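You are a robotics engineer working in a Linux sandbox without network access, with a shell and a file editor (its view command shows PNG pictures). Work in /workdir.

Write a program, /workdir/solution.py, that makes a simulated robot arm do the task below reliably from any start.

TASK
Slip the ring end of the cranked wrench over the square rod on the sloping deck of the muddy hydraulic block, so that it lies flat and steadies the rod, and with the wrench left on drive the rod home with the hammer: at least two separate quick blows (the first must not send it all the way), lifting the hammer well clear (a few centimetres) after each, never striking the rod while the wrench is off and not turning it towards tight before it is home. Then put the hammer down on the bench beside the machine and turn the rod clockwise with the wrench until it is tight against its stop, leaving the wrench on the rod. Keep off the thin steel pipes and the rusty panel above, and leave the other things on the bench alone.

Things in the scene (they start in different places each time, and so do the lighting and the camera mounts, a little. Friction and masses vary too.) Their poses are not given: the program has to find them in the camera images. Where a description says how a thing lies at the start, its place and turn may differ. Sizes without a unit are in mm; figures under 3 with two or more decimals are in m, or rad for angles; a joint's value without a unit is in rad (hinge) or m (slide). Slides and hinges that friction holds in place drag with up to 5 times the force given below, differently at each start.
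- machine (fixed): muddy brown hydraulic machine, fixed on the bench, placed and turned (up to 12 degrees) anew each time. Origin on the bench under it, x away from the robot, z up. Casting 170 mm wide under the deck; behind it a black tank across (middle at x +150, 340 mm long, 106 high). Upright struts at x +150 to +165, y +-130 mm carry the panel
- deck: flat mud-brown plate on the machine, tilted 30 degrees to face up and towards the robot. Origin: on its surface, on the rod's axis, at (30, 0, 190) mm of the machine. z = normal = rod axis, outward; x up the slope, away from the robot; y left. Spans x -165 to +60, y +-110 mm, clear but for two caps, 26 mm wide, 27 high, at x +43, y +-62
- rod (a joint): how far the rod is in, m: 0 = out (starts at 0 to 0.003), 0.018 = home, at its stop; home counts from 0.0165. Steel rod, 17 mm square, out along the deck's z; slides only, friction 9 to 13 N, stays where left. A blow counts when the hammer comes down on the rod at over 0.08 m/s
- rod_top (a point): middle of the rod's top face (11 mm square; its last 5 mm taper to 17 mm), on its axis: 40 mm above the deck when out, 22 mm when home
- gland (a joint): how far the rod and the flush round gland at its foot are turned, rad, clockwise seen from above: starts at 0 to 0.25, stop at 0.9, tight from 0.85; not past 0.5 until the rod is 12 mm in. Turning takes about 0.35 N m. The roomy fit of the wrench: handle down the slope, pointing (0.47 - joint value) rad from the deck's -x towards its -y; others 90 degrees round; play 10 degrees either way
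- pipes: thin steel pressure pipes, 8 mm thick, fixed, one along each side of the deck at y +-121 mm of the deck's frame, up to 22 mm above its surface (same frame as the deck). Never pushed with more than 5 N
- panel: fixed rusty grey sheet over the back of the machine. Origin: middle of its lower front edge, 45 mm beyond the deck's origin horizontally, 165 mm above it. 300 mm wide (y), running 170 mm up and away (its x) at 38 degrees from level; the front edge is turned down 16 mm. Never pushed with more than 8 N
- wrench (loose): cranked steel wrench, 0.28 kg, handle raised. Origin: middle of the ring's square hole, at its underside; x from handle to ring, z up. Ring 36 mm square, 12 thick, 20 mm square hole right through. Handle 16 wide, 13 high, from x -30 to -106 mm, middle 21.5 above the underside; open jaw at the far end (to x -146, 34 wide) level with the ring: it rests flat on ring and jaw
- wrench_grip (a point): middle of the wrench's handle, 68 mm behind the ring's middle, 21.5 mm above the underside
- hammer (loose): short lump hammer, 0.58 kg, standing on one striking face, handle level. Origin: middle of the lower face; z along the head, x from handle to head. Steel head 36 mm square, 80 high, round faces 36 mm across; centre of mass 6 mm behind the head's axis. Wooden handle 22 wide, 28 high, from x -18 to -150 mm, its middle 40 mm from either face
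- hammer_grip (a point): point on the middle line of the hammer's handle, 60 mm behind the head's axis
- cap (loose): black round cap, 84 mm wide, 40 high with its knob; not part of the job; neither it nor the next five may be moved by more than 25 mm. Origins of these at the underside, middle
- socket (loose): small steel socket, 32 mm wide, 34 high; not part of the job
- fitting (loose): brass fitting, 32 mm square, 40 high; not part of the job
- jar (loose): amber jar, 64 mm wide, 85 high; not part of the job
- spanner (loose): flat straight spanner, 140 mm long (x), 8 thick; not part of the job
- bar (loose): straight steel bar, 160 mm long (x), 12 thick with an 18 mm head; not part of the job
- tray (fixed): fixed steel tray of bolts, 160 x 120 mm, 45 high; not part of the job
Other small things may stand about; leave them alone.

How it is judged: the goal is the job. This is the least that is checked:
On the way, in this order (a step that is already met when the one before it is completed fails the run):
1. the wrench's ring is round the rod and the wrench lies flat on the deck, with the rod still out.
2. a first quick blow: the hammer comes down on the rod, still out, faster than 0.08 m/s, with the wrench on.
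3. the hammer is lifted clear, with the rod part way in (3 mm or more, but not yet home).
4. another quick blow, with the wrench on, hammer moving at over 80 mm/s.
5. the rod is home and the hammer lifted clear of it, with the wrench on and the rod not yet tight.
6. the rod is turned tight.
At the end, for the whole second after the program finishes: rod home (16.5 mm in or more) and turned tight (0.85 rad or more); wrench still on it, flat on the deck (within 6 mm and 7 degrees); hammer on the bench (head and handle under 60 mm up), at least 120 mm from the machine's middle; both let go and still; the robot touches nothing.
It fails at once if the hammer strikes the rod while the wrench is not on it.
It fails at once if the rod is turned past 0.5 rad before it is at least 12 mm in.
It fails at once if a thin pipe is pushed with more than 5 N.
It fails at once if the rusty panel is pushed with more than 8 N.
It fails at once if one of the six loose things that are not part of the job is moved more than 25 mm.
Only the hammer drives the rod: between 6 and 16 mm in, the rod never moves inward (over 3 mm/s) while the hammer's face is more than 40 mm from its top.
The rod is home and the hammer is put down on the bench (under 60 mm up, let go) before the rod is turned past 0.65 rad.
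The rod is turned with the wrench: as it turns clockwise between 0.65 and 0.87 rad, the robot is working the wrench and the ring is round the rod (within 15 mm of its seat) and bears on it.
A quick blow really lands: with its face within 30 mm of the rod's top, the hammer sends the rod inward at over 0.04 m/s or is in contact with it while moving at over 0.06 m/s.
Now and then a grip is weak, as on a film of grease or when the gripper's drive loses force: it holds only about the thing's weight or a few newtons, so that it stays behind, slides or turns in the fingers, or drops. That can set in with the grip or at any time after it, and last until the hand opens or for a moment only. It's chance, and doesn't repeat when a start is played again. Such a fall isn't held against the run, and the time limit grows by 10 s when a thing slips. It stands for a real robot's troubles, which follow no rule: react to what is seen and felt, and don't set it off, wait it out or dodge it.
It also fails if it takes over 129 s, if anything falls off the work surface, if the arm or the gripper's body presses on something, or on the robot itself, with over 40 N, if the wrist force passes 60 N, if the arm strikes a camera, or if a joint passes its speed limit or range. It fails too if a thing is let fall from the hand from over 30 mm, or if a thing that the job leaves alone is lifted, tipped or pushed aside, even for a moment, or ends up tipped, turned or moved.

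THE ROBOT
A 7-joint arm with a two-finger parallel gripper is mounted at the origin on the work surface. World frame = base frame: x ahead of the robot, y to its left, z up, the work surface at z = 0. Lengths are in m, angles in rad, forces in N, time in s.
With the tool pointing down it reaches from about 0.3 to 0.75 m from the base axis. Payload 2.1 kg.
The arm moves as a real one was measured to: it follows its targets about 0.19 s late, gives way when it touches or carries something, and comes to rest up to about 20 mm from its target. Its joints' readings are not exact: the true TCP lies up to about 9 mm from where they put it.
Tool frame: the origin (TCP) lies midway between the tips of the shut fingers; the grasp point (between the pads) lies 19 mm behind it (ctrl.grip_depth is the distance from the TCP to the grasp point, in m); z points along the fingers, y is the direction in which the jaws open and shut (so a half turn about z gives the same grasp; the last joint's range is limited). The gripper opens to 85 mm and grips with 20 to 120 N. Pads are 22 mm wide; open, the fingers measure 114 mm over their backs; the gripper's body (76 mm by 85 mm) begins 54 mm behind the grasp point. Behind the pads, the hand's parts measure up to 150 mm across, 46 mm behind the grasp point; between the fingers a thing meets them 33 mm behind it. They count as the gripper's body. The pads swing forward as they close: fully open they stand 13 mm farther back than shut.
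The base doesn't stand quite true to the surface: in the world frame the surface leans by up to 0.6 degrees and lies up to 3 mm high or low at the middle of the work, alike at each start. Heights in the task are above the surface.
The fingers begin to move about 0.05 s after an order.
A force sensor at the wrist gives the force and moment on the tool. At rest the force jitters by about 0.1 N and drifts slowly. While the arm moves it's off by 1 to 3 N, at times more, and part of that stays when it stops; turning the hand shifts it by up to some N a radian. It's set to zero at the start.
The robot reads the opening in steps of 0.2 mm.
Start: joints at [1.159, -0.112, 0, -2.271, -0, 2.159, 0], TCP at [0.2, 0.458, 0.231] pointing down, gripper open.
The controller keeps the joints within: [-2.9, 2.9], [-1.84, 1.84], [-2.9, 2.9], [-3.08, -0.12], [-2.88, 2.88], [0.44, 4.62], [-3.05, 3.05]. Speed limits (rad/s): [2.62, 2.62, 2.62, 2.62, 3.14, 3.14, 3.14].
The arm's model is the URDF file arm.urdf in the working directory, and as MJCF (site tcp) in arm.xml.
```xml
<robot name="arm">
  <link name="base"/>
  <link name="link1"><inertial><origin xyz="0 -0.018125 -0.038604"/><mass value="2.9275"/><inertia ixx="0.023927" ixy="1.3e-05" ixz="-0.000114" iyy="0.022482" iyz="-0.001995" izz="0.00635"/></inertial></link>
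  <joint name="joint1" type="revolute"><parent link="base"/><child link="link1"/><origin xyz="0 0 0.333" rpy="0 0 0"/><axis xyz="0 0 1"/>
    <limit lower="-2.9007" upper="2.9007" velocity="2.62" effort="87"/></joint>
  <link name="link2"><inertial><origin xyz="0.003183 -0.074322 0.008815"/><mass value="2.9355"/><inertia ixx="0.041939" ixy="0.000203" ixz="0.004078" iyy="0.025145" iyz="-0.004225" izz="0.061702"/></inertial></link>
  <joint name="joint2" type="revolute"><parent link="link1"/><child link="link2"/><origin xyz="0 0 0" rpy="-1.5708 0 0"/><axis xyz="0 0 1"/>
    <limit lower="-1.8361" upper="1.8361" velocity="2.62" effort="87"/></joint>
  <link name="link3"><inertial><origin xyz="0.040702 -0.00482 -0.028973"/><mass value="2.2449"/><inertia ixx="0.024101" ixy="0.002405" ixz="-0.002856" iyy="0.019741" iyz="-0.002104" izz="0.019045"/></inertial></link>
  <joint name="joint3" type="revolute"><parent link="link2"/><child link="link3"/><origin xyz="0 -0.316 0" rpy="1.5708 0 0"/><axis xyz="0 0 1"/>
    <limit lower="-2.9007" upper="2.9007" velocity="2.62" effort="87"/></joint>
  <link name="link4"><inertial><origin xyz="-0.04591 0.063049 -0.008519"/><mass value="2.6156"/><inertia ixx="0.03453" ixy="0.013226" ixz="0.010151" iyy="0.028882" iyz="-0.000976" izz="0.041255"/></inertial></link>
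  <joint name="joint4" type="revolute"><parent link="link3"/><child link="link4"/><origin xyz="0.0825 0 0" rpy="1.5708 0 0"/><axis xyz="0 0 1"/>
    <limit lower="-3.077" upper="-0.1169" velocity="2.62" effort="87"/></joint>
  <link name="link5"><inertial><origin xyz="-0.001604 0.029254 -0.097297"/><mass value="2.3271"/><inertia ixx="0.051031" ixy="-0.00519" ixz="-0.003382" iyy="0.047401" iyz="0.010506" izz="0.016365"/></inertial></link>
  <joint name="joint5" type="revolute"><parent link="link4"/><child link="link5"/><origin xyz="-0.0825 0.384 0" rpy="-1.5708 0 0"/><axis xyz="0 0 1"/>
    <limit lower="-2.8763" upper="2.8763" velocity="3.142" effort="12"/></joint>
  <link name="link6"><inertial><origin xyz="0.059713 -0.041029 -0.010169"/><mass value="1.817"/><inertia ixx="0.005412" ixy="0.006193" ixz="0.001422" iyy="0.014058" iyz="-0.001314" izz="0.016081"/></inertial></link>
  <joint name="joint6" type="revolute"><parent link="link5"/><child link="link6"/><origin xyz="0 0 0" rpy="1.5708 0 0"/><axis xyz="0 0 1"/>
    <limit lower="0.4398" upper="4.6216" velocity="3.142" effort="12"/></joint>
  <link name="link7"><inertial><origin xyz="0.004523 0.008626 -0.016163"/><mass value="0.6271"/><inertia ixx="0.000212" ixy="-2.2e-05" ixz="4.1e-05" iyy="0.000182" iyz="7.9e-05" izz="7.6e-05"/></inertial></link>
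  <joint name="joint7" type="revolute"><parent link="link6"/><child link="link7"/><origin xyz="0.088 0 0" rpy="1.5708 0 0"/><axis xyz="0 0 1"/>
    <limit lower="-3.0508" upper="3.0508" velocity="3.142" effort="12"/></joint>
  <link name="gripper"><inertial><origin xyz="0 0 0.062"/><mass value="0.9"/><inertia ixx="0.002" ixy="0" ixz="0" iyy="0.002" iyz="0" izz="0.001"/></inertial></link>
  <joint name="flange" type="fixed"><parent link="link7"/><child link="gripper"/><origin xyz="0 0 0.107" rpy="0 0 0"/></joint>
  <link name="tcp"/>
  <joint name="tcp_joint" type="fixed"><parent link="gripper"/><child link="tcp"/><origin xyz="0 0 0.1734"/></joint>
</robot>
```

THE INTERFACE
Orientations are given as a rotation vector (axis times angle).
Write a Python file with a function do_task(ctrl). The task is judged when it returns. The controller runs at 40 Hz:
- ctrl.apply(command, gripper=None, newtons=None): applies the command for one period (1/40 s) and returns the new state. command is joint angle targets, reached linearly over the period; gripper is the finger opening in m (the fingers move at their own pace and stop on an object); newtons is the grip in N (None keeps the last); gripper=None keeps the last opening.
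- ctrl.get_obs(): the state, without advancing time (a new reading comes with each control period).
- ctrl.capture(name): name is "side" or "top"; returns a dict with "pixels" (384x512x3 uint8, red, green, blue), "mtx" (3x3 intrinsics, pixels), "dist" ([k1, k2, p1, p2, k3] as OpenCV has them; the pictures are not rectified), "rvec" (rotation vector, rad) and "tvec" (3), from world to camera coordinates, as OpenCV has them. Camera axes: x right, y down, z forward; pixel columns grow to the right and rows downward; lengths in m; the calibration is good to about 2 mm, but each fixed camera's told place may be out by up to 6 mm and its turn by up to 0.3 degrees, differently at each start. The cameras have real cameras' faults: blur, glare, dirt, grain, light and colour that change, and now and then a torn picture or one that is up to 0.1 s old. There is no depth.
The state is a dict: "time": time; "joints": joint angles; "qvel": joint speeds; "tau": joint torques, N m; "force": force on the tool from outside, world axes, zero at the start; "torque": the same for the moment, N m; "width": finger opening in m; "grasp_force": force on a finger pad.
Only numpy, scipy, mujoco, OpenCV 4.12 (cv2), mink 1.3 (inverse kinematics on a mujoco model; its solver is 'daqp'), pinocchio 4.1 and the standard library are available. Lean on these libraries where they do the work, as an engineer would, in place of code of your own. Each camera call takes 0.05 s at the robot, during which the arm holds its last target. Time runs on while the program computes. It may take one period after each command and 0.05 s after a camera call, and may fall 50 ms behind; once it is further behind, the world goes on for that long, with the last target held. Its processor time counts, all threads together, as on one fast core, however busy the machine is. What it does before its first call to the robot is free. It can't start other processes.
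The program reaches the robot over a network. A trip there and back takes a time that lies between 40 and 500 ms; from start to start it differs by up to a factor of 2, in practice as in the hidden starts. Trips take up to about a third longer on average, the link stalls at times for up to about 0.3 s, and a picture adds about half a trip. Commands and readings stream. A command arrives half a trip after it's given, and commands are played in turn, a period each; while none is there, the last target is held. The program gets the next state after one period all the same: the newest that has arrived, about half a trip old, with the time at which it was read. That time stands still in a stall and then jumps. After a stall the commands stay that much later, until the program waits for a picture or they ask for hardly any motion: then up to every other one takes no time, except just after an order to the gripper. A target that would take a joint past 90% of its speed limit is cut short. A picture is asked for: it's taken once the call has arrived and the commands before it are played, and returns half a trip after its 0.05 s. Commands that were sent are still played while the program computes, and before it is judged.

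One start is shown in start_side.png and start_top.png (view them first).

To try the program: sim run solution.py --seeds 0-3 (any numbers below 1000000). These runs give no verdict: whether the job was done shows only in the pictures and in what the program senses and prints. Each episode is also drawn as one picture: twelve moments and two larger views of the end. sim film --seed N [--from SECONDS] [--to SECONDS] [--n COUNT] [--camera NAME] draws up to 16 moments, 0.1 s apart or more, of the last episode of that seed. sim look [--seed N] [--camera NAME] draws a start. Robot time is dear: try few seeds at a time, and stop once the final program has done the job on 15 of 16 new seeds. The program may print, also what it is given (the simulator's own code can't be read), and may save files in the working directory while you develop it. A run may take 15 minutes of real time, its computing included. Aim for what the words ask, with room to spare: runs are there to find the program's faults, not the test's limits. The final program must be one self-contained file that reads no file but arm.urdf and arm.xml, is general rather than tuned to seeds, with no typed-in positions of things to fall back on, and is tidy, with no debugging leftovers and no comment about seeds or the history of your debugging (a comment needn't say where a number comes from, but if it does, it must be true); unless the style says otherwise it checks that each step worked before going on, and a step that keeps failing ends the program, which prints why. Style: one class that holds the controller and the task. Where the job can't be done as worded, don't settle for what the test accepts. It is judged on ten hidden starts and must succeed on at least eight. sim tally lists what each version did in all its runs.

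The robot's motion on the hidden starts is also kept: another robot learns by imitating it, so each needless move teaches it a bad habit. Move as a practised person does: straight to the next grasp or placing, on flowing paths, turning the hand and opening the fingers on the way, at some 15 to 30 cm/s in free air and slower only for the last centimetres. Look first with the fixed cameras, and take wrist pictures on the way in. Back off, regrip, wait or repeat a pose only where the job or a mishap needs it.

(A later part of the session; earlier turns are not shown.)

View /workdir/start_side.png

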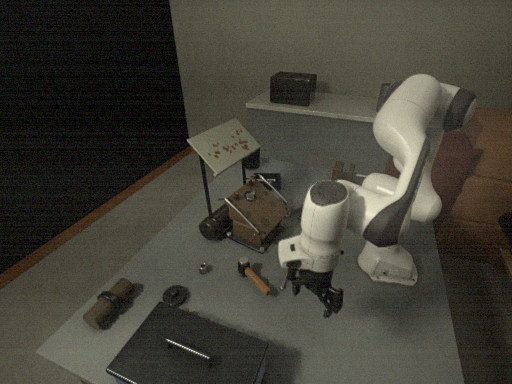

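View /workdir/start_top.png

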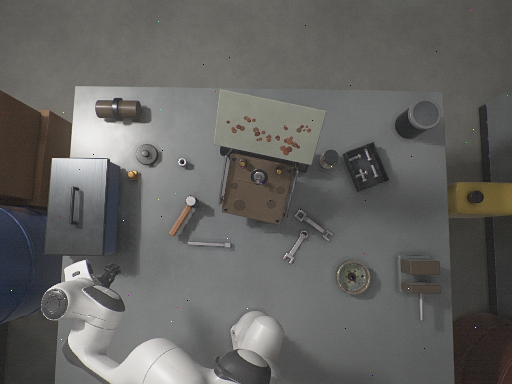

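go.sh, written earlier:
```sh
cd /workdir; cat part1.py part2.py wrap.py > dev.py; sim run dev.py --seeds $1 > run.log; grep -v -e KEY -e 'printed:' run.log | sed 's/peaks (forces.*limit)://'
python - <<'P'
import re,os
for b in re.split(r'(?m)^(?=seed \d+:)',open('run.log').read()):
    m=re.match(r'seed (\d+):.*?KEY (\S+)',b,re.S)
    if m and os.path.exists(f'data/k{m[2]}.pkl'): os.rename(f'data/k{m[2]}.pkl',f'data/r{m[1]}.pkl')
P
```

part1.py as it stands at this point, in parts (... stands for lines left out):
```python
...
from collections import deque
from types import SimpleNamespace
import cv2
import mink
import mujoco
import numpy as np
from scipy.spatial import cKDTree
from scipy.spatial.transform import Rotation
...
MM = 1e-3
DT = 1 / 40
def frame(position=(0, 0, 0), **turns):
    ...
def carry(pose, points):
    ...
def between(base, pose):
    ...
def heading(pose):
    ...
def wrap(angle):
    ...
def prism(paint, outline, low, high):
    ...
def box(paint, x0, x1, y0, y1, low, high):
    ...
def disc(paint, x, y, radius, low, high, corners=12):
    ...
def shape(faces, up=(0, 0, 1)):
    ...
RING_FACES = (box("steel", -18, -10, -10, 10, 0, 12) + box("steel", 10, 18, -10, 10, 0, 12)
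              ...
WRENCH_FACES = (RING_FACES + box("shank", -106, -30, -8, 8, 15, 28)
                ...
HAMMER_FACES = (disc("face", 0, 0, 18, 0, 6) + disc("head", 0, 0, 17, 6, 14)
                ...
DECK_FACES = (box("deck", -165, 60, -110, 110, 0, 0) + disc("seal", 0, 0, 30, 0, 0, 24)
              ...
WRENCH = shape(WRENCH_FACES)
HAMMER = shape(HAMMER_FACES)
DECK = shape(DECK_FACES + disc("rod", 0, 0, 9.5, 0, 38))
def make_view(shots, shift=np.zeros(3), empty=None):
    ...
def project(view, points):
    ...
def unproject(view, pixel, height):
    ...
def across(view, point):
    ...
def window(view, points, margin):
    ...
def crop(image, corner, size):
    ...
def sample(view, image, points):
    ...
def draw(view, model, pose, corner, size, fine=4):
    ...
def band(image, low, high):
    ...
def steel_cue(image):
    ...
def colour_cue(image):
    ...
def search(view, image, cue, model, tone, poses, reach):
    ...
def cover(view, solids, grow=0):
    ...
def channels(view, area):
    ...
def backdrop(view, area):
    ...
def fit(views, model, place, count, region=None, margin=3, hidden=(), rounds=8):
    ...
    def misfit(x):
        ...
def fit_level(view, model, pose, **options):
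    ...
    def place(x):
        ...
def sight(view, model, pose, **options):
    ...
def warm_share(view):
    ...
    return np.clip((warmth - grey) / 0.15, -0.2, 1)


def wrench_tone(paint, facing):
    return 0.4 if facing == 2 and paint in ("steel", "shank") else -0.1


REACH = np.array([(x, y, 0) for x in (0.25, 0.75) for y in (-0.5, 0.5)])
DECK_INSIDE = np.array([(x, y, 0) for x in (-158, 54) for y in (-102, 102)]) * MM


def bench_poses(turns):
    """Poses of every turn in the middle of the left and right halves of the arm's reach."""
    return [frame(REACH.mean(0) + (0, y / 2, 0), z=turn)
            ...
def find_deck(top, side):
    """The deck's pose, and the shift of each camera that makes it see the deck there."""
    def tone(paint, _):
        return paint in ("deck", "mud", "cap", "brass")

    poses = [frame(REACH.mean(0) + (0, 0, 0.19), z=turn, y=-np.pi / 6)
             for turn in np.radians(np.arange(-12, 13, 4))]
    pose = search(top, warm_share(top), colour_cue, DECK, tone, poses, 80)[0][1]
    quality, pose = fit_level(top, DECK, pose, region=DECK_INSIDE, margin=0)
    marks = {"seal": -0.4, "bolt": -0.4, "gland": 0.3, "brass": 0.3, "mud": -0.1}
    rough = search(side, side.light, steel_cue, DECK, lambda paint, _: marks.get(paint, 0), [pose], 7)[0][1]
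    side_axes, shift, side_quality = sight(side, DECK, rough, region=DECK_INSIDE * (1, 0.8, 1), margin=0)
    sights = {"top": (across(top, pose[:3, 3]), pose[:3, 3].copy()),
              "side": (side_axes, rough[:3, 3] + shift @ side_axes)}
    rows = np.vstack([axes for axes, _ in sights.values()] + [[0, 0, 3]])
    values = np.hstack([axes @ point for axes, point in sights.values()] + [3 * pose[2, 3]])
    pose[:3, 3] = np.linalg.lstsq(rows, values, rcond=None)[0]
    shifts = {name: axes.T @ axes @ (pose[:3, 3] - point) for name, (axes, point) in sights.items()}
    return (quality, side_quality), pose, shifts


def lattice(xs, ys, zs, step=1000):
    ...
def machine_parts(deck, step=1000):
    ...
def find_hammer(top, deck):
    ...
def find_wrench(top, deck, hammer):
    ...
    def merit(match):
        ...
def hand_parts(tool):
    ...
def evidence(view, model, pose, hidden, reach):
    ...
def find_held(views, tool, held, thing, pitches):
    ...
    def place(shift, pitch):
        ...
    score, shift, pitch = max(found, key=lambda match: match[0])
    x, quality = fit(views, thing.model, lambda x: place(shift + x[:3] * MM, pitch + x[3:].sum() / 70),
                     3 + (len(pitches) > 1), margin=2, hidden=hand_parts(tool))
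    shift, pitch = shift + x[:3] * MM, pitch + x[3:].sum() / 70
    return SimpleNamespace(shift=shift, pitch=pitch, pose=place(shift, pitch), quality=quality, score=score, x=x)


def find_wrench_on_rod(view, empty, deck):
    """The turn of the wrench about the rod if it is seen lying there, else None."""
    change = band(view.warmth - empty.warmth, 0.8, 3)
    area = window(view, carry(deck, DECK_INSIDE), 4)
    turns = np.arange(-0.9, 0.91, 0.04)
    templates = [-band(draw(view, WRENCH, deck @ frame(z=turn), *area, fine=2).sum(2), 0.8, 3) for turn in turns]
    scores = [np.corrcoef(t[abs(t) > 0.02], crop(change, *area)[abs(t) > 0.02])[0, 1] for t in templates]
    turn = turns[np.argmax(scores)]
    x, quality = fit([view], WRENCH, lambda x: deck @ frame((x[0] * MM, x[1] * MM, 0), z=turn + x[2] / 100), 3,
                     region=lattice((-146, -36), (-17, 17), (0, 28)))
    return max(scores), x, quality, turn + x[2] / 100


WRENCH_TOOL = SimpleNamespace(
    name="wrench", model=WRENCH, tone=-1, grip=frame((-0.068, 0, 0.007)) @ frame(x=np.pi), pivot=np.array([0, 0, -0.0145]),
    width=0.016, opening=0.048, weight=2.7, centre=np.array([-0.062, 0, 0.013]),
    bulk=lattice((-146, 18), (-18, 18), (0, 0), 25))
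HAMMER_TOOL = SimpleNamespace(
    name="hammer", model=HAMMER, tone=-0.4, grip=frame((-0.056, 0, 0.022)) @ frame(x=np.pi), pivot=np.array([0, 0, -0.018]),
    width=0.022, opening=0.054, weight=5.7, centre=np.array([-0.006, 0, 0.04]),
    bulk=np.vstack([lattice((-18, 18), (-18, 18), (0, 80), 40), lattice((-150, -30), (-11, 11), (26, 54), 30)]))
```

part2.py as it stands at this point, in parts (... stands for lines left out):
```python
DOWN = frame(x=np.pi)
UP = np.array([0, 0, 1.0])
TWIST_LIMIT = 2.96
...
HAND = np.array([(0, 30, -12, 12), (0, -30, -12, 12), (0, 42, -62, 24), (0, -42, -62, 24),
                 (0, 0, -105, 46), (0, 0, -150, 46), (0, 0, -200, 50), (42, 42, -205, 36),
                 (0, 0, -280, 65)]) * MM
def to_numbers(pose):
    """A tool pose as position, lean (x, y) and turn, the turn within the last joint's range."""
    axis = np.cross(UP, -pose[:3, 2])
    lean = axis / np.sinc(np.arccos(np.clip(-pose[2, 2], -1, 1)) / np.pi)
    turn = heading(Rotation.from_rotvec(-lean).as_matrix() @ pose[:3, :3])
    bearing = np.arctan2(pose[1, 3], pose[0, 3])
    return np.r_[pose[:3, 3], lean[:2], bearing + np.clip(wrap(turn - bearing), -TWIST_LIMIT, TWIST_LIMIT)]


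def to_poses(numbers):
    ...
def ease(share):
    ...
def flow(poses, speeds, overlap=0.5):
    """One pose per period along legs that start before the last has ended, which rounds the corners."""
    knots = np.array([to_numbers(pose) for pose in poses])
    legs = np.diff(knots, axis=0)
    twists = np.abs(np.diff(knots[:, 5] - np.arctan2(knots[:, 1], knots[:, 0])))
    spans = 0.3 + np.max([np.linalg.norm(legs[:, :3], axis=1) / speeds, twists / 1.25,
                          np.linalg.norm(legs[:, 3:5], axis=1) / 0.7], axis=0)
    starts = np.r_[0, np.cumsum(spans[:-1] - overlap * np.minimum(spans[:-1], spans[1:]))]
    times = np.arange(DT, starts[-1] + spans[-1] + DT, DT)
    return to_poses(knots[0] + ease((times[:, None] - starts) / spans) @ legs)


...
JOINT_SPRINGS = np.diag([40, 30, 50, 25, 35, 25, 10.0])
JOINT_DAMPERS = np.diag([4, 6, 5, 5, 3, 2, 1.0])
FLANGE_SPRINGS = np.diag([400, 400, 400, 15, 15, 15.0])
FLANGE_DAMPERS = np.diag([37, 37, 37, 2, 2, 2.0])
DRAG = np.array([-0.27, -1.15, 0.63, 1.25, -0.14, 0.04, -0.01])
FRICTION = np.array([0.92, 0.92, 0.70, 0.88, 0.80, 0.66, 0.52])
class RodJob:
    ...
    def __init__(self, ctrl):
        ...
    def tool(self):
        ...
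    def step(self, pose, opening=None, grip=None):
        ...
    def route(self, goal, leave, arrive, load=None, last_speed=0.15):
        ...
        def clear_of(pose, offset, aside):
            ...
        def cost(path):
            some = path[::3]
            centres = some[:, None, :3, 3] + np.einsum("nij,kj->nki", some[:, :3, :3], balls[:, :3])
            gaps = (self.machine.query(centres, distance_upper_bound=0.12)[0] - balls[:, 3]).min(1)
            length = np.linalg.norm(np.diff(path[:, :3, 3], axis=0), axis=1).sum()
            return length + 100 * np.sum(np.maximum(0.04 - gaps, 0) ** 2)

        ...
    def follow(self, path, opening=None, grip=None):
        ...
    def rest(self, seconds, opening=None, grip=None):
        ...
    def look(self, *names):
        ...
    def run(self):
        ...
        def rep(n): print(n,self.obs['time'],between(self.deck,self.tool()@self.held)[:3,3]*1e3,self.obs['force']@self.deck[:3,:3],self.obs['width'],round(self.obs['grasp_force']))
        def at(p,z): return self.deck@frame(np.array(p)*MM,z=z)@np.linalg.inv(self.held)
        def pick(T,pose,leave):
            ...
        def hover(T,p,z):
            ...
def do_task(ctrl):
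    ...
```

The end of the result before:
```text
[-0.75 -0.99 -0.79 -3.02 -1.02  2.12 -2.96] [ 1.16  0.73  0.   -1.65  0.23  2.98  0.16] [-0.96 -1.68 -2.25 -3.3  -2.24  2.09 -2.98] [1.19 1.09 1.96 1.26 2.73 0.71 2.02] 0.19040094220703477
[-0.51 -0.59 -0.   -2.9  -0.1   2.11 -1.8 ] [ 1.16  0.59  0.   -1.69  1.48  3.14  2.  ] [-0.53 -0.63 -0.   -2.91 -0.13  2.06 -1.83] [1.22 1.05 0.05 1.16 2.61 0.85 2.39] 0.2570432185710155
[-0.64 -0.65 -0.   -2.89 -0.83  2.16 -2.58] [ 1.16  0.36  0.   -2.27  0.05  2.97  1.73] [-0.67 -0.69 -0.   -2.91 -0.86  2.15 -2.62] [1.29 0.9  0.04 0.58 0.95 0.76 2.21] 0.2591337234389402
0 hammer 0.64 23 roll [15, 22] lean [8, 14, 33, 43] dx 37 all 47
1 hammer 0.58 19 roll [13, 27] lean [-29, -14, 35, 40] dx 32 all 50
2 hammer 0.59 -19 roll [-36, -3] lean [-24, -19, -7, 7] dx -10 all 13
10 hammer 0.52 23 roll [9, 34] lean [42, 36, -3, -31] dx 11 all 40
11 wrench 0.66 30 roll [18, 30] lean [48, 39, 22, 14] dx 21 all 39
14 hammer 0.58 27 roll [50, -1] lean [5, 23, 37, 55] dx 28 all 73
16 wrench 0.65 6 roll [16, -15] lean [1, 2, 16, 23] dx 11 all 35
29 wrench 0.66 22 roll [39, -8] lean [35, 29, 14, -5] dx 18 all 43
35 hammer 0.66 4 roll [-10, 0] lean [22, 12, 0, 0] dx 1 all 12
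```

```bash
cd /workdir; python - <<'E'
s=open('part1.py').read()
s=s[:s.index('def find_wrench_on_rod')]+'''def find_wrench_on_rod(view, deck, hidden):
    """The wrench's turn about the rod if it is seen lying there, else None."""
    area = window(view, carry(deck, DECK_INSIDE), 4)
    change = crop(band(view.warmth - view.empty.warmth, 0.8, 3), *area)
    free = crop(~cover(view, hidden), *area)
    found = []
    for turn in np.arange(-0.8, 0.81, 0.05):
        steel = band(draw(view, WRENCH, deck @ frame(z=turn), *area, fine=2).sum(2), 0.8, 3)
        near = free & (np.abs(steel) > 0.02)
        if near.sum() > 60:
            found.append((-np.corrcoef(steel[near], change[near])[0, 1], turn))
    score, turn = max(found, default=(0, 0))
    print("onrod %.2f %.2f" % (score, turn))#DBG
    return turn if score > 0.25 else None


def find_arm_offset(top, tool):
    """How far the top camera sees the dark slot on the wrist from where the joints put it."""
    slot = carry(tool, WRIST_SLOT)
    grey = cv2.GaussianBlur(top.light, (0, 0), 1)
    rim = cv2.circle(np.zeros((13, 13), np.uint8), (6, 6), 6, 1)
    corner, size = window(top, slot, 9)
    darkness = crop(cv2.erode(grey, rim) - grey, corner, size)
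    if darkness.max() < 0.15:
        return np.zeros(3)
    blob = cv2.moments(np.maximum(darkness - 0.4 * darkness.max(), 0))
    return unproject(top, corner + np.array([blob["m10"], blob["m01"]]) / blob["m00"], slot[2]) - slot
'''
s=s.replace("REACH = np","WRIST_SLOT = np.array([41, 37, -212]) * MM\nREACH = np")
s=s.replace("return (quality, side_quality), pose, shifts","return (pose, shifts) if min(quality, side_quality) > 0.3 else (None, None)")
open('part1.py','w').write(s)
E
cat > part2.py <<'E'


# ------------------------------------------------------- grasps and paths

DOWN = frame(x=np.pi)
UP = np.array([0, 0, 1.0])
TWIST_LIMIT = 2.93
# Balls (x, y, z, radius) in the tool frame that cover the fingers, the hand and the wrist.
HAND = np.array([(0, side * y, z, r) for side in (1, -1) for y, z, r in ((33, -14, 12), (42, -38, 16), (55, -68, 20))]
                + [(0, 0, -100, 43), (0, 0, -125, 41), (0, 0, -150, 41), (0, 0, -180, 45),
                   (0, 0, -215, 48), (45, 45, -200, 32), (0, 0, -280, 62), (0, 0, -330, 55)]) * MM

# How each tool is handled.  grip: the tool frame in the thing's frame; pivot: the
# middle of the pads' contact in the tool frame; slides: how far the grip may move
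# along the handle; bulk: points on the thing that must clear the machine.
WRENCH_TOOL = SimpleNamespace(
    name="wrench", model=WRENCH, width=0.016, mass=0.28, centre=np.array([-0.062, 0, 0.013]),
    grip=frame((-0.068, 0, 0.007)) @ DOWN, pivot=np.array([0, 0, -0.0145]), slides=(-0.012, 0, 0.012),
    bulk=lattice((-146, 18), (-18, 18), (0, 0), 25))
HAMMER_TOOL = SimpleNamespace(
    name="hammer", model=HAMMER, width=0.022, mass=0.58, centre=np.array([-0.006, 0, 0.04]),
    grip=frame((-0.054, 0, 0.022)) @ DOWN, pivot=np.array([0, 0, -0.018]), slides=(-0.054, -0.036, -0.018, 0),
    bulk=np.vstack([lattice((-18, 18), (-18, 18), (0, 80), 40), lattice((-150, -30), (-11, 11), (26, 54), 30)]))


def grasp(thing, slide=0.0, lean=0.0, roll=0.0):
    """The tool in the thing's frame, leaning back along the handle and rolled about it."""
    rise = frame((0, 0, 0.008 * abs(lean) + 0.02 * abs(roll)))
    return rise @ thing.grip @ frame(thing.pivot + (slide, 0, 0), x=roll, y=lean) @ frame(-thing.pivot)


def gaps(machine, poses, balls=HAND):
    """For each tool pose, the least distance from the balls to the machine."""
    poses = np.reshape(poses, (-1, 4, 4))
    centres = poses[:, None, :3, 3] + np.einsum("nij,kj->nki", poses[:, :3, :3], balls[:, :3])
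    return (machine.query(centres, distance_upper_bound=0.12)[0] - balls[:, 3]).min(1)


def strain(poses):
    """For each tool pose, how much too near the shoulder, or too far from it, the wrist would be."""
    poses = np.reshape(poses, (-1, 4, 4))
    flange = poses[:, :3, 3] - 0.2804 * poses[:, :3, 2] - 0.333 * UP
    along = np.sum(flange * poses[:, :3, 2], axis=1)
    distance = np.hypot(along, np.linalg.norm(np.cross(flange, poses[:, :3, 2]), axis=1) - 0.088)
    return np.maximum(0.24 - distance, 0) + np.maximum(distance - 0.69, 0)


def to_numbers(pose):
    """A tool pose as position, lean (x, y) and turn, the turn within the last joint's range."""
    axis = np.cross(UP, -pose[:3, 2])
    lean = axis / np.sinc(np.arccos(np.clip(-pose[2, 2], -1, 1)) / np.pi)
    turn = heading(Rotation.from_rotvec(-lean).as_matrix() @ pose[:3, :3])
    bearing = np.arctan2(pose[1, 3], pose[0, 3])
    return np.r_[pose[:3, 3], lean[:2], bearing + np.clip(wrap(turn - bearing), -TWIST_LIMIT, TWIST_LIMIT)]


def to_poses(numbers):
    poses = np.tile(np.eye(4), (len(numbers), 1, 1))
    lean = Rotation.from_rotvec(numbers[:, 3:] * (1, 1, 0))
    poses[:, :3, :3] = (lean * Rotation.from_rotvec(numbers[:, 3:] * UP)).as_matrix()
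    poses[:, :3, 3] = numbers[:, :3]
    return poses @ DOWN


def ease(share):
    share = np.clip(share, 0, 1)
    return share ** 3 * (10 - 15 * share + 6 * share ** 2)


def flow(poses, speeds, overlap=0.55):
    """One pose per period along legs that start before the last has ended, which rounds the corners."""
    knots = np.array([to_numbers(pose) for pose in poses])
    legs = np.diff(knots, axis=0)
    twists = np.abs(np.diff(knots[:, 5] - np.arctan2(knots[:, 1], knots[:, 0])))
    spans = 0.3 + np.max([np.linalg.norm(legs[:, :3], axis=1) / speeds, twists / 1.25,
                          np.linalg.norm(legs[:, 3:5], axis=1) / 0.6], axis=0)
    starts = np.r_[0, np.cumsum(spans[:-1] - overlap * np.minimum(spans[:-1], spans[1:]))]
    times = np.arange(DT, starts[-1] + spans[-1] + DT, DT)
    return to_poses(knots[0] + ease((times[:, None] - starts) / spans) @ legs)


def stroke(length, speed, start, stop):
    """Shares of a length, one per period, run at an even speed reached in start s and lost in stop s."""
    span = length / speed + (start + stop) / 2
    times = np.arange(DT / 2, span, DT)
    travel = np.cumsum(np.minimum(1, np.minimum(times / start, (span - times) / stop)))
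    return travel / travel[-1]


# ----------------------------------------------------------------- the job

# The arm's springs and dampers (in joint space and at the flange) and its joints'
# steady drag and dry friction in N m, identified from motions in free air.
JOINT_SPRINGS = np.diag([40, 30, 50, 25, 35, 25, 10.0])
JOINT_DAMPERS = np.diag([4, 6, 5, 5, 3, 2, 1.0])
FLANGE_SPRINGS = np.diag([400, 400, 400, 15, 15, 15.0])
FLANGE_DAMPERS = np.diag([37, 37, 37, 2, 2, 2.0])
DRAG = np.array([-0.27, -1.15, 0.63, 1.25, -0.14, 0.04, -0.01])
FRICTION = np.array([0.92, 0.92, 0.70, 0.88, 0.80, 0.66, 0.52])

GRIP = 120            # N
FIRM = 55             # N on a pad: any less is a weak grip
ROD_OUT, ROD_HOME = 0.040, 0.022   # the rod's top above the deck
FIT_TURN = 0.345      # the wrench fits at this turn on the deck wherever the gland starts
TIGHT_TURN = -0.605   # and lies at this one when it holds the rod against the stop
HAMMER_TURN = 0.15
TRIES = 4


class RodJob:
    """The controller and the task.  A step that goes wrong raises RuntimeError."""

    def __init__(self, ctrl):
        self.ctrl = ctrl
        self.model = mujoco.MjModel.from_xml_path("arm.xml")
        self.model.jnt_range += (0.05, -0.05)
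        self.data = mujoco.MjData(self.model)
        self.arm = mink.Configuration(self.model)
        self.tool_task = mink.FrameTask("tcp", "site", 1.0, 0.3, lm_damping=1.0)
        self.elbow_task = mink.PostureTask(self.model, [0, 0, 0.02, 0, 0.02, 0, 0])
        self.elbow_task.set_target(np.zeros(7))
        self.limits = [mink.ConfigurationLimit(self.model)]
        self.obs = ctrl.get_obs()
        self.arm.update(self.obs["joints"])
        self.start = self.aim = self.tool()
        self.command, self.springs = self.arm.q, JOINT_SPRINGS
        self.speed, self.sliding = np.zeros(7), np.zeros(7)
        self.opening = self.obs["width"]
        self.load = self.felt_load = 0.0    # kg to hold up: wanted, and as faded in so far
        self.thing = None                   # what the fingers are shut on
        self.held = np.eye(4)               # its pose in the tool frame
        self.taken_at = None                # the tool's pose when it was picked up
        self.pitch = 0.0                    # how far it has turned in the fingers since
        self.weak = 0                       # periods of weak grip since it was last seen
        self.places = {}                    # where the tools lie, while that is known
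        self.wrench_turn = None             # the wrench's turn once it is on the rod
        self.rod_top, self.blows, self.home = ROD_OUT, 0, False
        self.deck = self.normal = self.machine = None
        self.deck_error = np.zeros(3)       # the hand as seen at the deck, less as the joints put it
        self.shifts, self.empty = {}, {}

    # ---- control

    def tool(self):
        """The tool's pose according to the joints."""
        self.data.qpos[:] = self.obs["joints"]
        mujoco.mj_forward(self.model, self.data)
        pose = frame(self.data.site("tcp").xpos)
        pose[:3, :3] = self.data.site("tcp").xmat.reshape(3, 3)
        return pose

    def step(self, pose):
        """One period towards the pose, the target led by just the spring stretch that the motion takes."""
        self.aim = pose
        before = self.arm.q
        self.tool_task.set_target(mink.SE3.from_matrix(pose))
        self.elbow_task.gain = min(0.02, 0.04 * np.linalg.norm(self.speed[[1, 3, 5]]))
        for _ in range(2):
            change = mink.solve_ik(self.arm, [self.tool_task, self.elbow_task], 1, "daqp", 2e-4, limits=self.limits)
            self.arm.integrate_inplace(change, 1)
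        speed = (self.arm.q - before) / DT
        gain, self.speed = (speed - self.speed) / DT, speed
        self.sliding = np.clip(self.sliding + np.clip(speed * DT / 3e-4, -0.4, 0.4), -1, 1)
        self.felt_load += np.clip(self.load - self.felt_load, -0.06, 0.06)

        data, hand = self.arm.data, self.model.body("gripper").id
        flange, weight, torque = np.zeros((6, 7)), np.zeros((3, 7)), np.zeros(7)
        mujoco.mj_forward(self.model, data)
        mujoco.mj_jacBody(self.model, data, flange[:3], flange[3:], hand)
        centre = carry(pose @ self.held, self.thing.centre) if self.thing else pose[:3, 3].copy()
        mujoco.mj_jac(self.model, data, weight, None, centre, hand)
        mujoco.mj_mulM(self.model, data, torque, gain)
        torque += self.felt_load * weight.T @ (9.81 * UP + weight @ gain)
        torque += (JOINT_DAMPERS + flange.T @ FLANGE_DAMPERS @ flange) @ speed + DRAG + FRICTION * self.sliding
        self.springs = JOINT_SPRINGS + flange.T @ FLANGE_SPRINGS @ flange
        self.command = np.clip(self.arm.q + np.linalg.solve(self.springs, torque),
                               *(self.model.jnt_range + (-0.04, 0.04)).T)
        self.obs = self.ctrl.apply(self.command, self.opening, GRIP)
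        self.weak += bool(self.thing) and self.obs["grasp_force"] < FIRM

    def wait(self, done, seconds=1.5):
        """Hold still until done() or the time is up; returns which."""
        for _ in range(round(seconds / DT)):
            self.step(self.aim)
            if done():
                return True
        return False

    def settled(self):
        """Whether the readings show the arm at rest under the latest command."""
        self.tool()
        pull = self.springs @ (self.command - self.obs["joints"]) + self.data.qfrc_bias
        return np.abs(self.obs["qvel"]).max() < 0.015 and np.abs(pull - self.obs["tau"]).max() < 0.45

    def follow(self, path, watch=True):
        """Run along a path; if the grip on a carried thing weakens, brake and return False."""
        calm = self.weak
        for i, pose in enumerate(path):
            self.step(pose)
            if watch and self.weak > calm + 1:
                rest = np.array([to_numbers(later) for later in path[i:i + 8]])
                marks = np.cumsum(np.linspace(0.9, 0, 12))
                for slower in to_poses(np.transpose([np.interp(marks, range(len(rest)), row) for row in rest.T])):
                    self.step(slower)
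                return False
        return True

    def route(self, goal, leave, arrive, last_speed):
        """The shortest of a few flowing paths that keeps hand and load clear of the machine."""
        balls = HAND
        if self.thing:
            balls = np.vstack([HAND, np.pad(carry(self.held, self.thing.bulk), ((0, 0), (0, 1)))])
        middle = carry(self.deck, (-0.05, 0, 0))

        def via(pose, offset, aside):
            away = (pose[:3, 3] - middle) * (1, 1, 0)
            return frame(offset + aside * (pose[2, 3] < 0.1) * away / np.linalg.norm(away)) @ pose

        def cost(path):
            length = np.linalg.norm(np.diff(path[:, :3, 3], axis=0), axis=1).sum()
            tight = np.maximum(0.04 - gaps(self.machine, path[::3], balls), 0)
            return length + 100 * np.sum(tight ** 2 + strain(path[::3]) ** 2)

        paths = []
        for aside in (0, 0.04, 0.08):
            knots, speeds = [self.aim, via(goal, arrive, aside), goal], [0.22, last_speed]
            if np.any(leave):
                knots.insert(1, via(self.aim, leave, aside))
                speeds.insert(0, 0.2)
            path = flow(knots, speeds)
            hump = np.sin(np.pi * ease(np.linspace(0, 1, len(path)))) ** 2
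            for bulge in ((0, 0, 0), (0, 0, 0.04), (0, 0, 0.08), (-0.04, 0, 0.04)):
                paths.append(path.copy())
                paths[-1][:, :3, 3] += np.outer(hump, bulge)
        return min(paths, key=cost)

    def travel(self, goal, arrive, last_speed=0.15):
        """Go to the goal, coming in from the offset arrive, and first up from the bench or the deck."""
        for _ in range(TRIES):
            x, y, z = between(self.deck, self.aim)[:3, 3]
            if -0.2 < x < 0.08 and abs(y) < 0.12 and z > -0.02:
                leave = max(0.07 - z, 0) * self.normal
            elif np.linalg.norm((goal - self.aim)[:2, 3]) > 0.05:
                leave = max((0.17 if self.thing else 0.13) - self.aim[2, 3], 0) * UP
            else:
                leave, arrive = 0 * UP, min(np.linalg.norm(arrive), (self.aim - goal)[2, 3]) * UP
            if self.follow(self.route(goal, leave, arrive, last_speed)):
                return
            self.check_grip()
        raise RuntimeError("the grip keeps weakening")

    def check_grip(self):
        if self.obs["width"] < self.thing.width - 0.008:
            raise RuntimeError(f"the {self.thing.name} slipped out of the hand")
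        if self.obs["grasp_force"] < FIRM:
            raise RuntimeError(f"the grip on the {self.thing.name} is weak")

    def shut(self, thing):
        """Close on the thing's handle; a grip that is weak from the outset is taken afresh."""
        for _ in range(TRIES):
            self.opening, widths = 0.0, deque(maxlen=4)

            def closed():
                widths.append((self.obs["width"], self.obs["time"]))
                spread, elapsed = np.ptp(widths, axis=0)
                return widths[0][0] < thing.width + 0.014 and spread < 0.0005 and elapsed > 0.04

            self.wait(closed)
            if abs(self.obs["width"] + 0.001 - thing.width) > 0.0035:
                raise RuntimeError(f"the fingers missed the {thing.name}'s handle")
            if self.obs["grasp_force"] >= FIRM:
                self.thing, self.weak, self.pitch = thing, 0, 0.0
                return
            print(f"weak grip on the {thing.name}: gripping again")
            self.let_go(thing)
            self.wait(lambda: self.obs["width"] > thing.width + 0.02)
        raise RuntimeError(f"no firm grip on the {thing.name}")

    def let_go(self, thing):
        self.thing, self.taken_at, self.load, self.opening = None, None, 0.0, thing.width + 0.032
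        self.follow([self.aim] * 10)

    # ---- looking

    def look(self, *names):
        views = [make_view([self.ctrl.capture(name)], self.shifts[name], self.empty[name]) for name in names]
        self.obs = self.ctrl.get_obs()
        return views

    def survey(self):
        """Find the machine and both tools, and bring the cameras into line with the arm."""
        shots = {"top": [self.ctrl.capture("top"), self.ctrl.capture("top")], "side": [self.ctrl.capture("side")]}
        deck, shifts = find_deck(make_view(shots["top"]), make_view(shots["side"]))
        if deck is None:
            raise RuntimeError("the machine is not to be seen")
        offset = find_arm_offset(make_view(shots["top"], shifts["top"]), self.tool())
        self.deck, self.normal = frame(-offset) @ deck, deck[:3, 2]
        self.machine = cKDTree(np.vstack(machine_parts(self.deck, 10)))
        self.shifts = {name: shift - offset for name, shift in shifts.items()}
        self.empty = {name: make_view(shots[name], self.shifts[name]) for name in shots}
        hammer = find_hammer(self.empty["top"], self.deck)
        wrench = None if hammer is None else find_wrench(self.empty["top"], self.deck, hammer)
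        if wrench is None:
            raise RuntimeError("the hammer or the wrench is not to be seen")
        self.places = {"hammer": hammer, "wrench": wrench}
        print("deck", self.deck[:2, 3].round(2), "offset", (offset * 1e3).round(1))#DBG

    def look_again(self, thing):
        """After a mishap: draw the arm out of the top camera's way and find the thing."""
        side = 1 if self.aim[1, 3] > 0 else -1
        self.travel(frame(self.start[:3, 3] * (1, side, 1.3), z=side * heading(self.start)) @ DOWN, 0 * UP)
        self.follow([self.aim] * 4)
        top, _ = self.look("top", "side")
        NOTE("again", dict(name=thing.name, tool=self.tool()))#DBG
        if thing is HAMMER_TOOL:
            pose = find_hammer(top, self.deck)
        else:
            pose = find_wrench(top, self.deck, self.places["hammer"])
        if pose is None:
            raise RuntimeError(f"the {thing.name} is not to be seen")
        self.places[thing.name] = pose

    def measure_held(self):
        """See where the carried thing is, in the same pictures' terms as the rod; returns the side view."""
        self.follow([self.aim] * 4)
        self.check_grip()
        for spread in (1.2 if self.weak > 1 else 0.15 * bool(self.blows), 0.6):
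            views = self.look("top", "side")
            tool = self.tool()
            NOTE("hover", dict(name=self.thing.name, tool=tool, held=self.held, weak=self.weak))#DBG
            seen = find_held(views, tool, self.held, self.thing, np.arange(-spread, spread + 0.01, 0.15))
            print(self.thing.name, "t%.1f" % self.obs["time"], (seen.shift @ tool[:3, :3] * 1e3).round(1), "p %.2f q %.2f s %.0f" % (seen.pitch, seen.quality, seen.score), ((tool - self.aim)[:3, 3] * 1e3).round(1), self.weak)#DBG
            if seen.quality > 0.4 and seen.score > 140:
                self.held = between(self.aim, seen.pose)
                self.pitch, self.weak = self.pitch + seen.pitch, 0
                return seen, views[1]
        raise RuntimeError(f"the {self.thing.name} is not to be seen in the hand")

    # ---- handling

    def over_deck(self, position, turn, held=None):
        """The tool pose that puts the held thing here in the deck's frame."""
        return self.deck @ frame(position, z=turn) @ np.linalg.inv(self.held if held is None else held)

    def on_deck(self):
        """The held thing's pose in the deck's frame."""
        return between(self.deck, self.tool() @ self.held)

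    def choose_grasp(self, thing, pose, use):
        """The plainest grasp that clears the machine and lets the arm bring the thing to its place of use."""
        options = np.array([(slide, lean, roll) for slide in thing.slides
                            for lean in np.arange(-3, 5) * 0.12 for roll in np.arange(-2, 3) * 0.12
                            if thing is WRENCH_TOOL or lean > 12 * slide - 0.13])
        takes = [pose @ grasp(thing, *option) for option in options]
        uses = [use @ grasp(thing, *option[:2]) for option in options]
        cost = (np.abs(options) @ (0.2, 0.012, 0.03) + np.maximum(0.024 - gaps(self.machine, takes), 0)
                + strain(takes) + 0.6 * strain(uses))
        print("grasp", options[np.argmin(cost)], gaps(self.machine, takes)[np.argmin(cost)].round(3), strain(uses)[np.argmin(cost)].round(3))#DBG
        return options[np.argmin(cost)]

    def pick_up(self, thing, use):
        self.opening = thing.width + 0.032
        if thing.name not in self.places:
            self.look_again(thing)
        pose = self.places.pop(thing.name)
        slide, lean, roll = self.choose_grasp(thing, pose, use)
        goal = pose @ grasp(thing, slide, lean, roll)
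        self.travel(goal, -0.11 * goal[:3, 2])
        self.shut(thing)
        NOTE("grasp", dict(name=thing.name, pose=pose, opt=(slide, lean, roll)))#DBG
        self.held = np.linalg.inv(grasp(thing, slide, lean))
        self.taken_at, self.load = self.aim, thing.mass

    def put_back(self):
        """Set the carried thing down where it was taken, and let go once the bench bears it."""
        thing = self.thing
        goal = self.taken_at @ frame(thing.pivot, y=-np.clip(self.pitch, -0.8, 0.8)) @ frame(-thing.pivot)
        self.travel(goal, 0.13 * UP, 0.13)
        self.load = 0.0
        for depth in (0.004, 0.012, 0.02, 0.03):
            self.follow(flow([self.aim, frame(-depth * UP) @ goal], 0.1), watch=False)
            self.wait(self.settled)
            print("down", self.obs["force"].round(1), ((self.tool() - goal)[:3, 3] * 1e3).round(1))#DBG
            if self.obs["force"][2] > -4 * thing.mass:
                break
        else:
            raise RuntimeError(f"the {thing.name} does not meet the bench")
        self.let_go(thing)

    def recover(self):
        """After a setback: get the hand empty and open without dropping anything."""
        if self.thing and self.taken_at is not None and self.obs["width"] > self.thing.width - 0.008:
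            self.put_back()
        elif self.opening == 0:
            self.let_go(self.thing or HAMMER_TOOL)

    # ---- the steps

    def fit_wrench(self):
        beside = (-0.028, 0.025, 0.062)
        self.pick_up(WRENCH_TOOL, self.deck @ frame(beside, z=FIT_TURN))
        self.travel(self.over_deck(beside, FIT_TURN), 0.015 * self.normal)
        seen, _ = self.measure_held()
        along = seen.pose[:3, 0]
        self.deck_error = seen.shift - along * (along @ seen.shift)
        above, engaged, seated = (self.over_deck((-0.0005, 0, z), FIT_TURN) for z in (0.052, 0.029, -0.008))
        if gaps(self.machine, seated, HAND[4:])[0] < 0.015 or strain([above, seated]).max() > 0.025:
            raise RuntimeError("the wrench has turned too far in the fingers")
        if not self.follow(flow([self.aim, above, engaged], (0.08, 0.04), 0.35)):
            raise RuntimeError("the wrench shifted in the fingers")
        if not self.wait(lambda: self.on_deck()[2, 3] < 0.032, 1.0):
            raise RuntimeError("the ring does not go over the rod")
        self.follow(flow([self.aim, seated], 0.06), watch=False)
        self.wait(self.settled)
        seat = self.on_deck()
        print("seat", (seat[:3, 3] * 1e3).round(1), (self.obs["force"] @ self.deck[:3, :3]).round(1))#DBG
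        if seat[2, 3] > 0.012:
            raise RuntimeError("the ring sticks on the rod")
        self.load = 0.0
        self.follow(flow([self.aim, self.tool()], 0.1), watch=False)
        self.let_go(WRENCH_TOOL)

    def strike(self, depth, speed):
        """One blow that would end at this height above the deck, and the lift after it."""
        top = between(self.deck, self.aim @ self.held)[2, 3]
        heights = top + (depth - top) * stroke(top - depth, speed, 0.2, 0.1)
        down = [self.over_deck((0.003, 0, z), HAMMER_TURN) for z in heights]
        lifted = self.over_deck((0.003, 0, self.rod_top + 0.04), HAMMER_TURN)
        felt = []

        def note():
            felt.append((self.obs["time"], self.on_deck()[2, 3], self.obs["force"] @ self.normal))
            lowest = min(height for _, height, _ in felt)
            return lowest < top - 0.02 and felt[-1][1] > lowest + 0.012

        for pose in [*down, *down[-1:] * 3, *flow([down[-1], lifted], 0.15)]:
            self.step(pose)
            note()
        self.wait(note, 1.0)
        times, heights, forces = np.transpose(felt)
        NOTE("blow", dict(felt=np.array(felt), depth=depth))#DBG
        return heights.min(), forces.max() - np.median(forces)

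    def drive_rod(self):
        above = (0.003, 0, ROD_OUT + 0.045)
        self.pick_up(HAMMER_TOOL, self.deck @ frame(above, z=HAMMER_TURN))
        self.travel(self.over_deck(above, HAMMER_TURN), 0.015 * self.normal)
        seen, side = self.measure_held()
        self.wrench_turn = find_wrench_on_rod(side, self.deck, hand_parts(self.aim) + [carry(seen.pose, HAMMER.points)])
        self.follow(flow([self.aim, self.over_deck(above, HAMMER_TURN)], 0.1))
        for k in range(4):
            depth = self.rod_top - 0.010 if k < 2 else 0.012
            low, peak = self.strike(depth, 0.14)
            self.blows += 1
            print("blow t%.1f to %.1f: %.1f %.0f N" % (self.obs["time"], depth * 1e3, low * 1e3, peak))#DBG
            self.rod_top = low
            self.check_grip()
        self.put_back()

    def tighten(self):
        rod = frame(-self.deck_error) @ self.deck
        ends = [rod @ frame(z=turn) for turn in (self.wrench_turn, 0, TIGHT_TURN)]
        grip = min((grasp(WRENCH_TOOL, -0.008, lean) for lean in (0, -0.12, -0.24, -0.36)),
                   key=lambda option: strain([end @ option for end in ends]).max())
        self.opening = WRENCH_TOOL.width + 0.036
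        self.travel(ends[0] @ grip, 0.06 * self.normal, 0.1)
        self.shut(WRENCH_TOOL)
        self.held = np.linalg.inv(grip)
        sweep = self.wrench_turn - TIGHT_TURN + 0.12
        NOTE("turn", 0)#DBG
        self.follow([rod @ frame(z=self.wrench_turn - sweep * share) @ grip for share in stroke(sweep, 0.7, 0.3, 0.8)])
        self.wait(self.settled)
        print("turn t%.1f" % self.obs["time"], heading(self.on_deck()).round(3), (self.obs["force"] @ self.aim[:3, :3]).round(1), (self.obs["torque"] @ self.aim[:3, :3]).round(2), self.obs["width"])#DBG
        self.check_grip()
        self.follow(flow([self.aim, self.tool()], 0.1), watch=False)
        self.let_go(WRENCH_TOOL)
        self.follow(flow([self.aim, frame(0.08 * self.normal) @ self.aim], 0.15))
        self.follow([self.aim] * 4)
        find_wrench_on_rod(*self.look("side"), self.deck, hand_parts(self.aim))

    def run(self):
        for step in (self.survey, self.fit_wrench, self.drive_rod, self.tighten):
            for attempt in range(TRIES):
                try:
                    if attempt:
                        self.recover()
                    step()
                    break
                except RuntimeError as trouble:
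                    print(f"{step.__name__}, at {self.obs['time']:.1f} s: {trouble}")
            else:
                print(f"giving up: {step.__name__} keeps failing")
                return
        print("done")


def do_task(ctrl):
    RodJob(ctrl).run()
E
sed -i 's/grep -v -e KEY/grep -v -e drawn -e KEY/' go.sh; time bash go.sh 0-7; ls pics | tail -3
```

```text
seed 0: ran (42.68 s, 1.1 s of it while the program computed)
   {'wrist_N': 24.66, 'joint_speed': 0.69}
    deck [0.64 0.08] offset [2.7 2.8 0. ]
    grasp [0. 0. 0.] inf 0.0
    wrench t12.0 [-11.9  -4.1  -1.7] p 0.00 q 0.77 s 408 [0.3 0.1 0.8] 0
    seat [2.1 0.  0.1] [-3.8 -3.2 11.7]
    grasp [0.   0.12 0.  ] 0.027 0.0
    hammer t22.8 [ 3.6 -5.3 -5.5] p 0.00 q 0.65 s 423 [-0.4 -0.3 -0.2] 0
    onrod 0.76 0.30
    blow t24.9 to 30.0: 35.4 7 N
    blow t26.3 to 25.4: 30.3 2 N
    blow t27.9 to 12.0: 23.7 34 N
    blow t29.6 to 12.0: 24.5 23 N
    down [-0.7 -1.8  3. ] [2.  1.2 0.2]
    turn t38.9 -0.696 [ 1.8  0.2 -1.1] [-0.6  -0.36 -0.53] 0.013542
    onrod 0.75 -0.20
    done
seed 1: ran (43.58 s, 1.07 s of it while the program computed)
   {'wrist_N': 40.35, 'joint_speed': 0.81}
    deck [0.58 0.07] offset [-4.   6.3 -0. ]
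    grasp [0. 0. 0.] inf 0.0
    wrench t11.1 [ 9.4 -5.4 -0.7] p 0.00 q 0.80 s 391 [-0.   0.3  0.7] 0
    seat [ 3.3 -1.9  2.5] [-7.2  0.4 20.1]
    grasp [0.   0.12 0.  ] 0.029 0.0
    hammer t23.3 [ 9.1 -3.4 -3.6] p 0.00 q 0.63 s 315 [-2.2 -0.5 -2.7] 0
    onrod 0.77 0.25
    blow t25.1 to 30.0: 32.5 11 N
    blow t26.5 to 22.5: 25.5 12 N
    blow t27.9 to 12.0: 20.3 30 N
    blow t29.3 to 12.0: 19.7 38 N
    down [-4.5  1.6 13.6] [ 8.2 15.8 19.6]
    turn t39.8 -0.698 [-0.2  1.7 -2.1] [-0.94 -0.29 -0.62] 0.01332
    onrod 0.76 -0.15
    done
seed 2: ran (56.89 s, 2.13 s of it while the program computed)
   {'wrist_N': 30.08, 'joint_speed': 0.64}
    deck [0.59 0.08] offset [ 7.6  2.8 -0. ]
    grasp [0. 0. 0.] 0.041 0.0
    fit_wrench, at 7.6 s: the grip on the wrench is weak
    fit_wrench, at 8.0 s: the wrench slipped out of the hand
    grasp [0. 0. 0.] 0.036 0.0
    wrench t19.4 [ 2.6 -3.5  0.5] p 0.00 q 0.81 s 358 [-0.3 -0.1  0.4] 0
    seat [ 0.6  0.1 -0.7] [-5.  -2.4 14.1]
    grasp [-0.054  0.12   0.   ] 0.028 0.002
    drive_rod, at 27.2 s: the fingers missed the hammer's handle
    grasp [-0.054  0.12   0.12 ] 0.026 0.002
    drive_rod, at 35.9 s: the fingers missed the hammer's handle
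    grasp [-0.054  0.12   0.24 ] 0.021 0.002
    drive_rod, at 44.6 s: the fingers missed the hammer's handle
    grasp [0. 0. 0.] inf 0.0
    drive_rod, at 55.4 s: the fingers missed the hammer's handle
    giving up: drive_rod keeps failing
seed 3: ran (42.86 s, 0.91 s of it while the program computed)
   {'wrist_N': 29.49, 'joint_speed': 0.43}
    deck [0.59 0.08] offset [ 2.3 -3.8  0. ]
    grasp [0. 0. 0.] inf 0.0
    wrench t11.4 [ 3.8 -3.8  0.5] p 0.00 q 0.81 s 325 [-0.5  0.  -0.8] 0
    seat [ 0.4  0.2 -1.9] [-4.6 -0.4 11.3]
    grasp [0. 0. 0.] inf 0.0
    hammer t22.9 [-7.7 -0.1 -1.1] p 0.00 q 0.71 s 435 [-0.5 -0.   0. ] 0
    onrod 0.74 0.30
    blow t24.8 to 30.0: 32.3 9 N
    blow t26.3 to 22.3: 25.2 10 N
    blow t27.8 to 12.0: 20.0 34 N
    blow t29.4 to 12.0: 19.4 44 N
    down [-1.2 -1.3  2.4] [ 1.5  1.6 -0. ]
    turn t39.0 -0.677 [ 1.1  1.6 -0.4] [-0.88 -0.34 -1.03] 0.01332
    onrod 0.71 -0.15
    done
seed 4: ran (45.6 s, 1.02 s of it while the program computed)
   {'wrist_N': 33.29, 'joint_speed': 0.69}
    deck [0.63 0.07] offset [1.8 0.9 0. ]
    grasp [0. 0. 0.] inf 0.0
    wrench t13.2 [-19.3  -5.8  -4.6] p 0.00 q 0.76 s 319 [-0.   0.1  0.8] 0
    seat [1.8 0.2 0.3] [-5.2 -1.6 11.6]
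    grasp [0. 0. 0.] 0.04 0.0
    hammer t25.5 [-13.8  -6.2 -10.7] p 0.00 q 0.62 s 368 [-0.1  0.   0.3] 0
    onrod 0.62 0.20
    blow t27.6 to 30.0: 37.1 11 N
    blow t29.0 to 27.1: 30.9 10 N
    blow t30.7 to 12.0: 27.2 38 N
    blow t32.2 to 12.0: 25.9 56 N
    down [ 0.  -0.8  2. ] [ 0.6  0.4 -1.3]
    turn t41.8 -0.262 [ 0.   1.7 -1.2] [-0.6  -0.6  -0.84] 0.013764
    onrod 0.59 0.00
    done
seed 5: ran (36.87 s, 1.08 s of it while the program computed)
   {'wrist_N': 23.85, 'joint_speed': 0.64}
    deck [0.66 0.01] offset [1.4 0.4 0. ]
    grasp [0. 0. 0.] 0.096 0.0
    wrench t8.9 [-10.8  -5.9  -1.4] p 0.00 q 0.79 s 327 [ 0.3 -0.1  0.5] 0
    seat [ 2.8  0.3 -1.8] [-6.2 -0.8  8.3]
    grasp [0. 0. 0.] 0.049 0.0
    hammer t18.7 [-2.6 -0.5 -1. ] p 0.00 q 0.76 s 358 [-1.  -0.2 -2.7] 0
    onrod 0.74 0.20
    blow t20.6 to 30.0: 29.9 12 N
    blow t22.0 to 19.9: 21.6 11 N
    blow t23.4 to 12.0: 17.5 35 N
    blow t24.7 to 12.0: 17.4 35 N
    down [-1.7  0.2  3.6] [ 2.1 -1.2  0.6]
    turn t33.2 -0.678 [ 0.8  1.4 -1.3] [-0.86 -0.36 -1.  ] 0.013542
    onrod 0.69 -0.15
    done
seed 6: ran (42.26 s, 1.02 s of it while the program computed)
   {'wrist_N': 39.86, 'joint_speed': 0.65}
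    deck [ 0.51 -0.07] offset [-2.1 -1.7  0. ]
    grasp [ 0.   -0.24  0.  ] inf 0.0
    wrench t9.9 [-8.4 -5.5 -0.2] p 0.00 q 0.60 s 173 [-1.2  0.3 -0.4] 0
    seat [ 0.4  0.  -0.2] [-6.5  1.4 10.4]
    grasp [ 0.   -0.12  0.  ] inf 0.0
    hammer t22.2 [ 2.2 -8.2 -6.4] p 0.00 q 0.53 s 268 [-2.1  0.7 -1.9] 0
    onrod 0.78 0.25
    blow t24.1 to 30.0: 33.9 12 N
    blow t25.4 to 23.9: 26.3 17 N
    blow t26.9 to 12.0: 24.3 33 N
    blow t28.3 to 12.0: 21.4 53 N
    down [-2.   1.4  2.7] [-0.3 -0.1 -3.6]
    turn t38.7 -0.704 [ 0.9  1.2 -1.5] [-0.96 -0.23 -0.48] 0.013542
    onrod 0.74 -0.25
    done
seed 7: ran (44.05 s, 1.1 s of it while the program computed)
   {'wrist_N': 40.4, 'joint_speed': 0.65}
    deck [0.58 0.15] offset [-0.8 -1.5 -0. ]
    grasp [0. 0. 0.] inf 0.0
    wrench t13.4 [-7.1 -4.8 -0. ] p 0.00 q 0.83 s 441 [-0.7  0.4 -0.3] 0
    seat [ 0.4 -0.9 -0.7] [-5.1 -2.9 10. ]
    grasp [0. 0. 0.] 0.054 0.0
    hammer t24.4 [-3.3 -4.2 -4.6] p 0.00 q 0.59 s 455 [-1.  -0.4 -1.2] 0
    onrod 0.74 0.25
    blow t26.4 to 30.0: 38.3 12 N
    blow t27.8 to 28.3: 32.9 8 N
    blow t29.4 to 12.0: 30.1 33 N
    blow t30.9 to 12.0: 30.0 34 N
    down [-2.7 -1.4  6.7] [3.7 6.  6.6]
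    turn t40.2 -0.678 [ 1.6  2.3 -1.6] [-1.03 -0.16 -1.  ] 0.01332
    onrod 0.69 -0.15
    done
8 run
film_64_7.png
look_1.png
part_0_2.png

real	1m53.742s
user	0m0.047s
sys	0m0.019s
```

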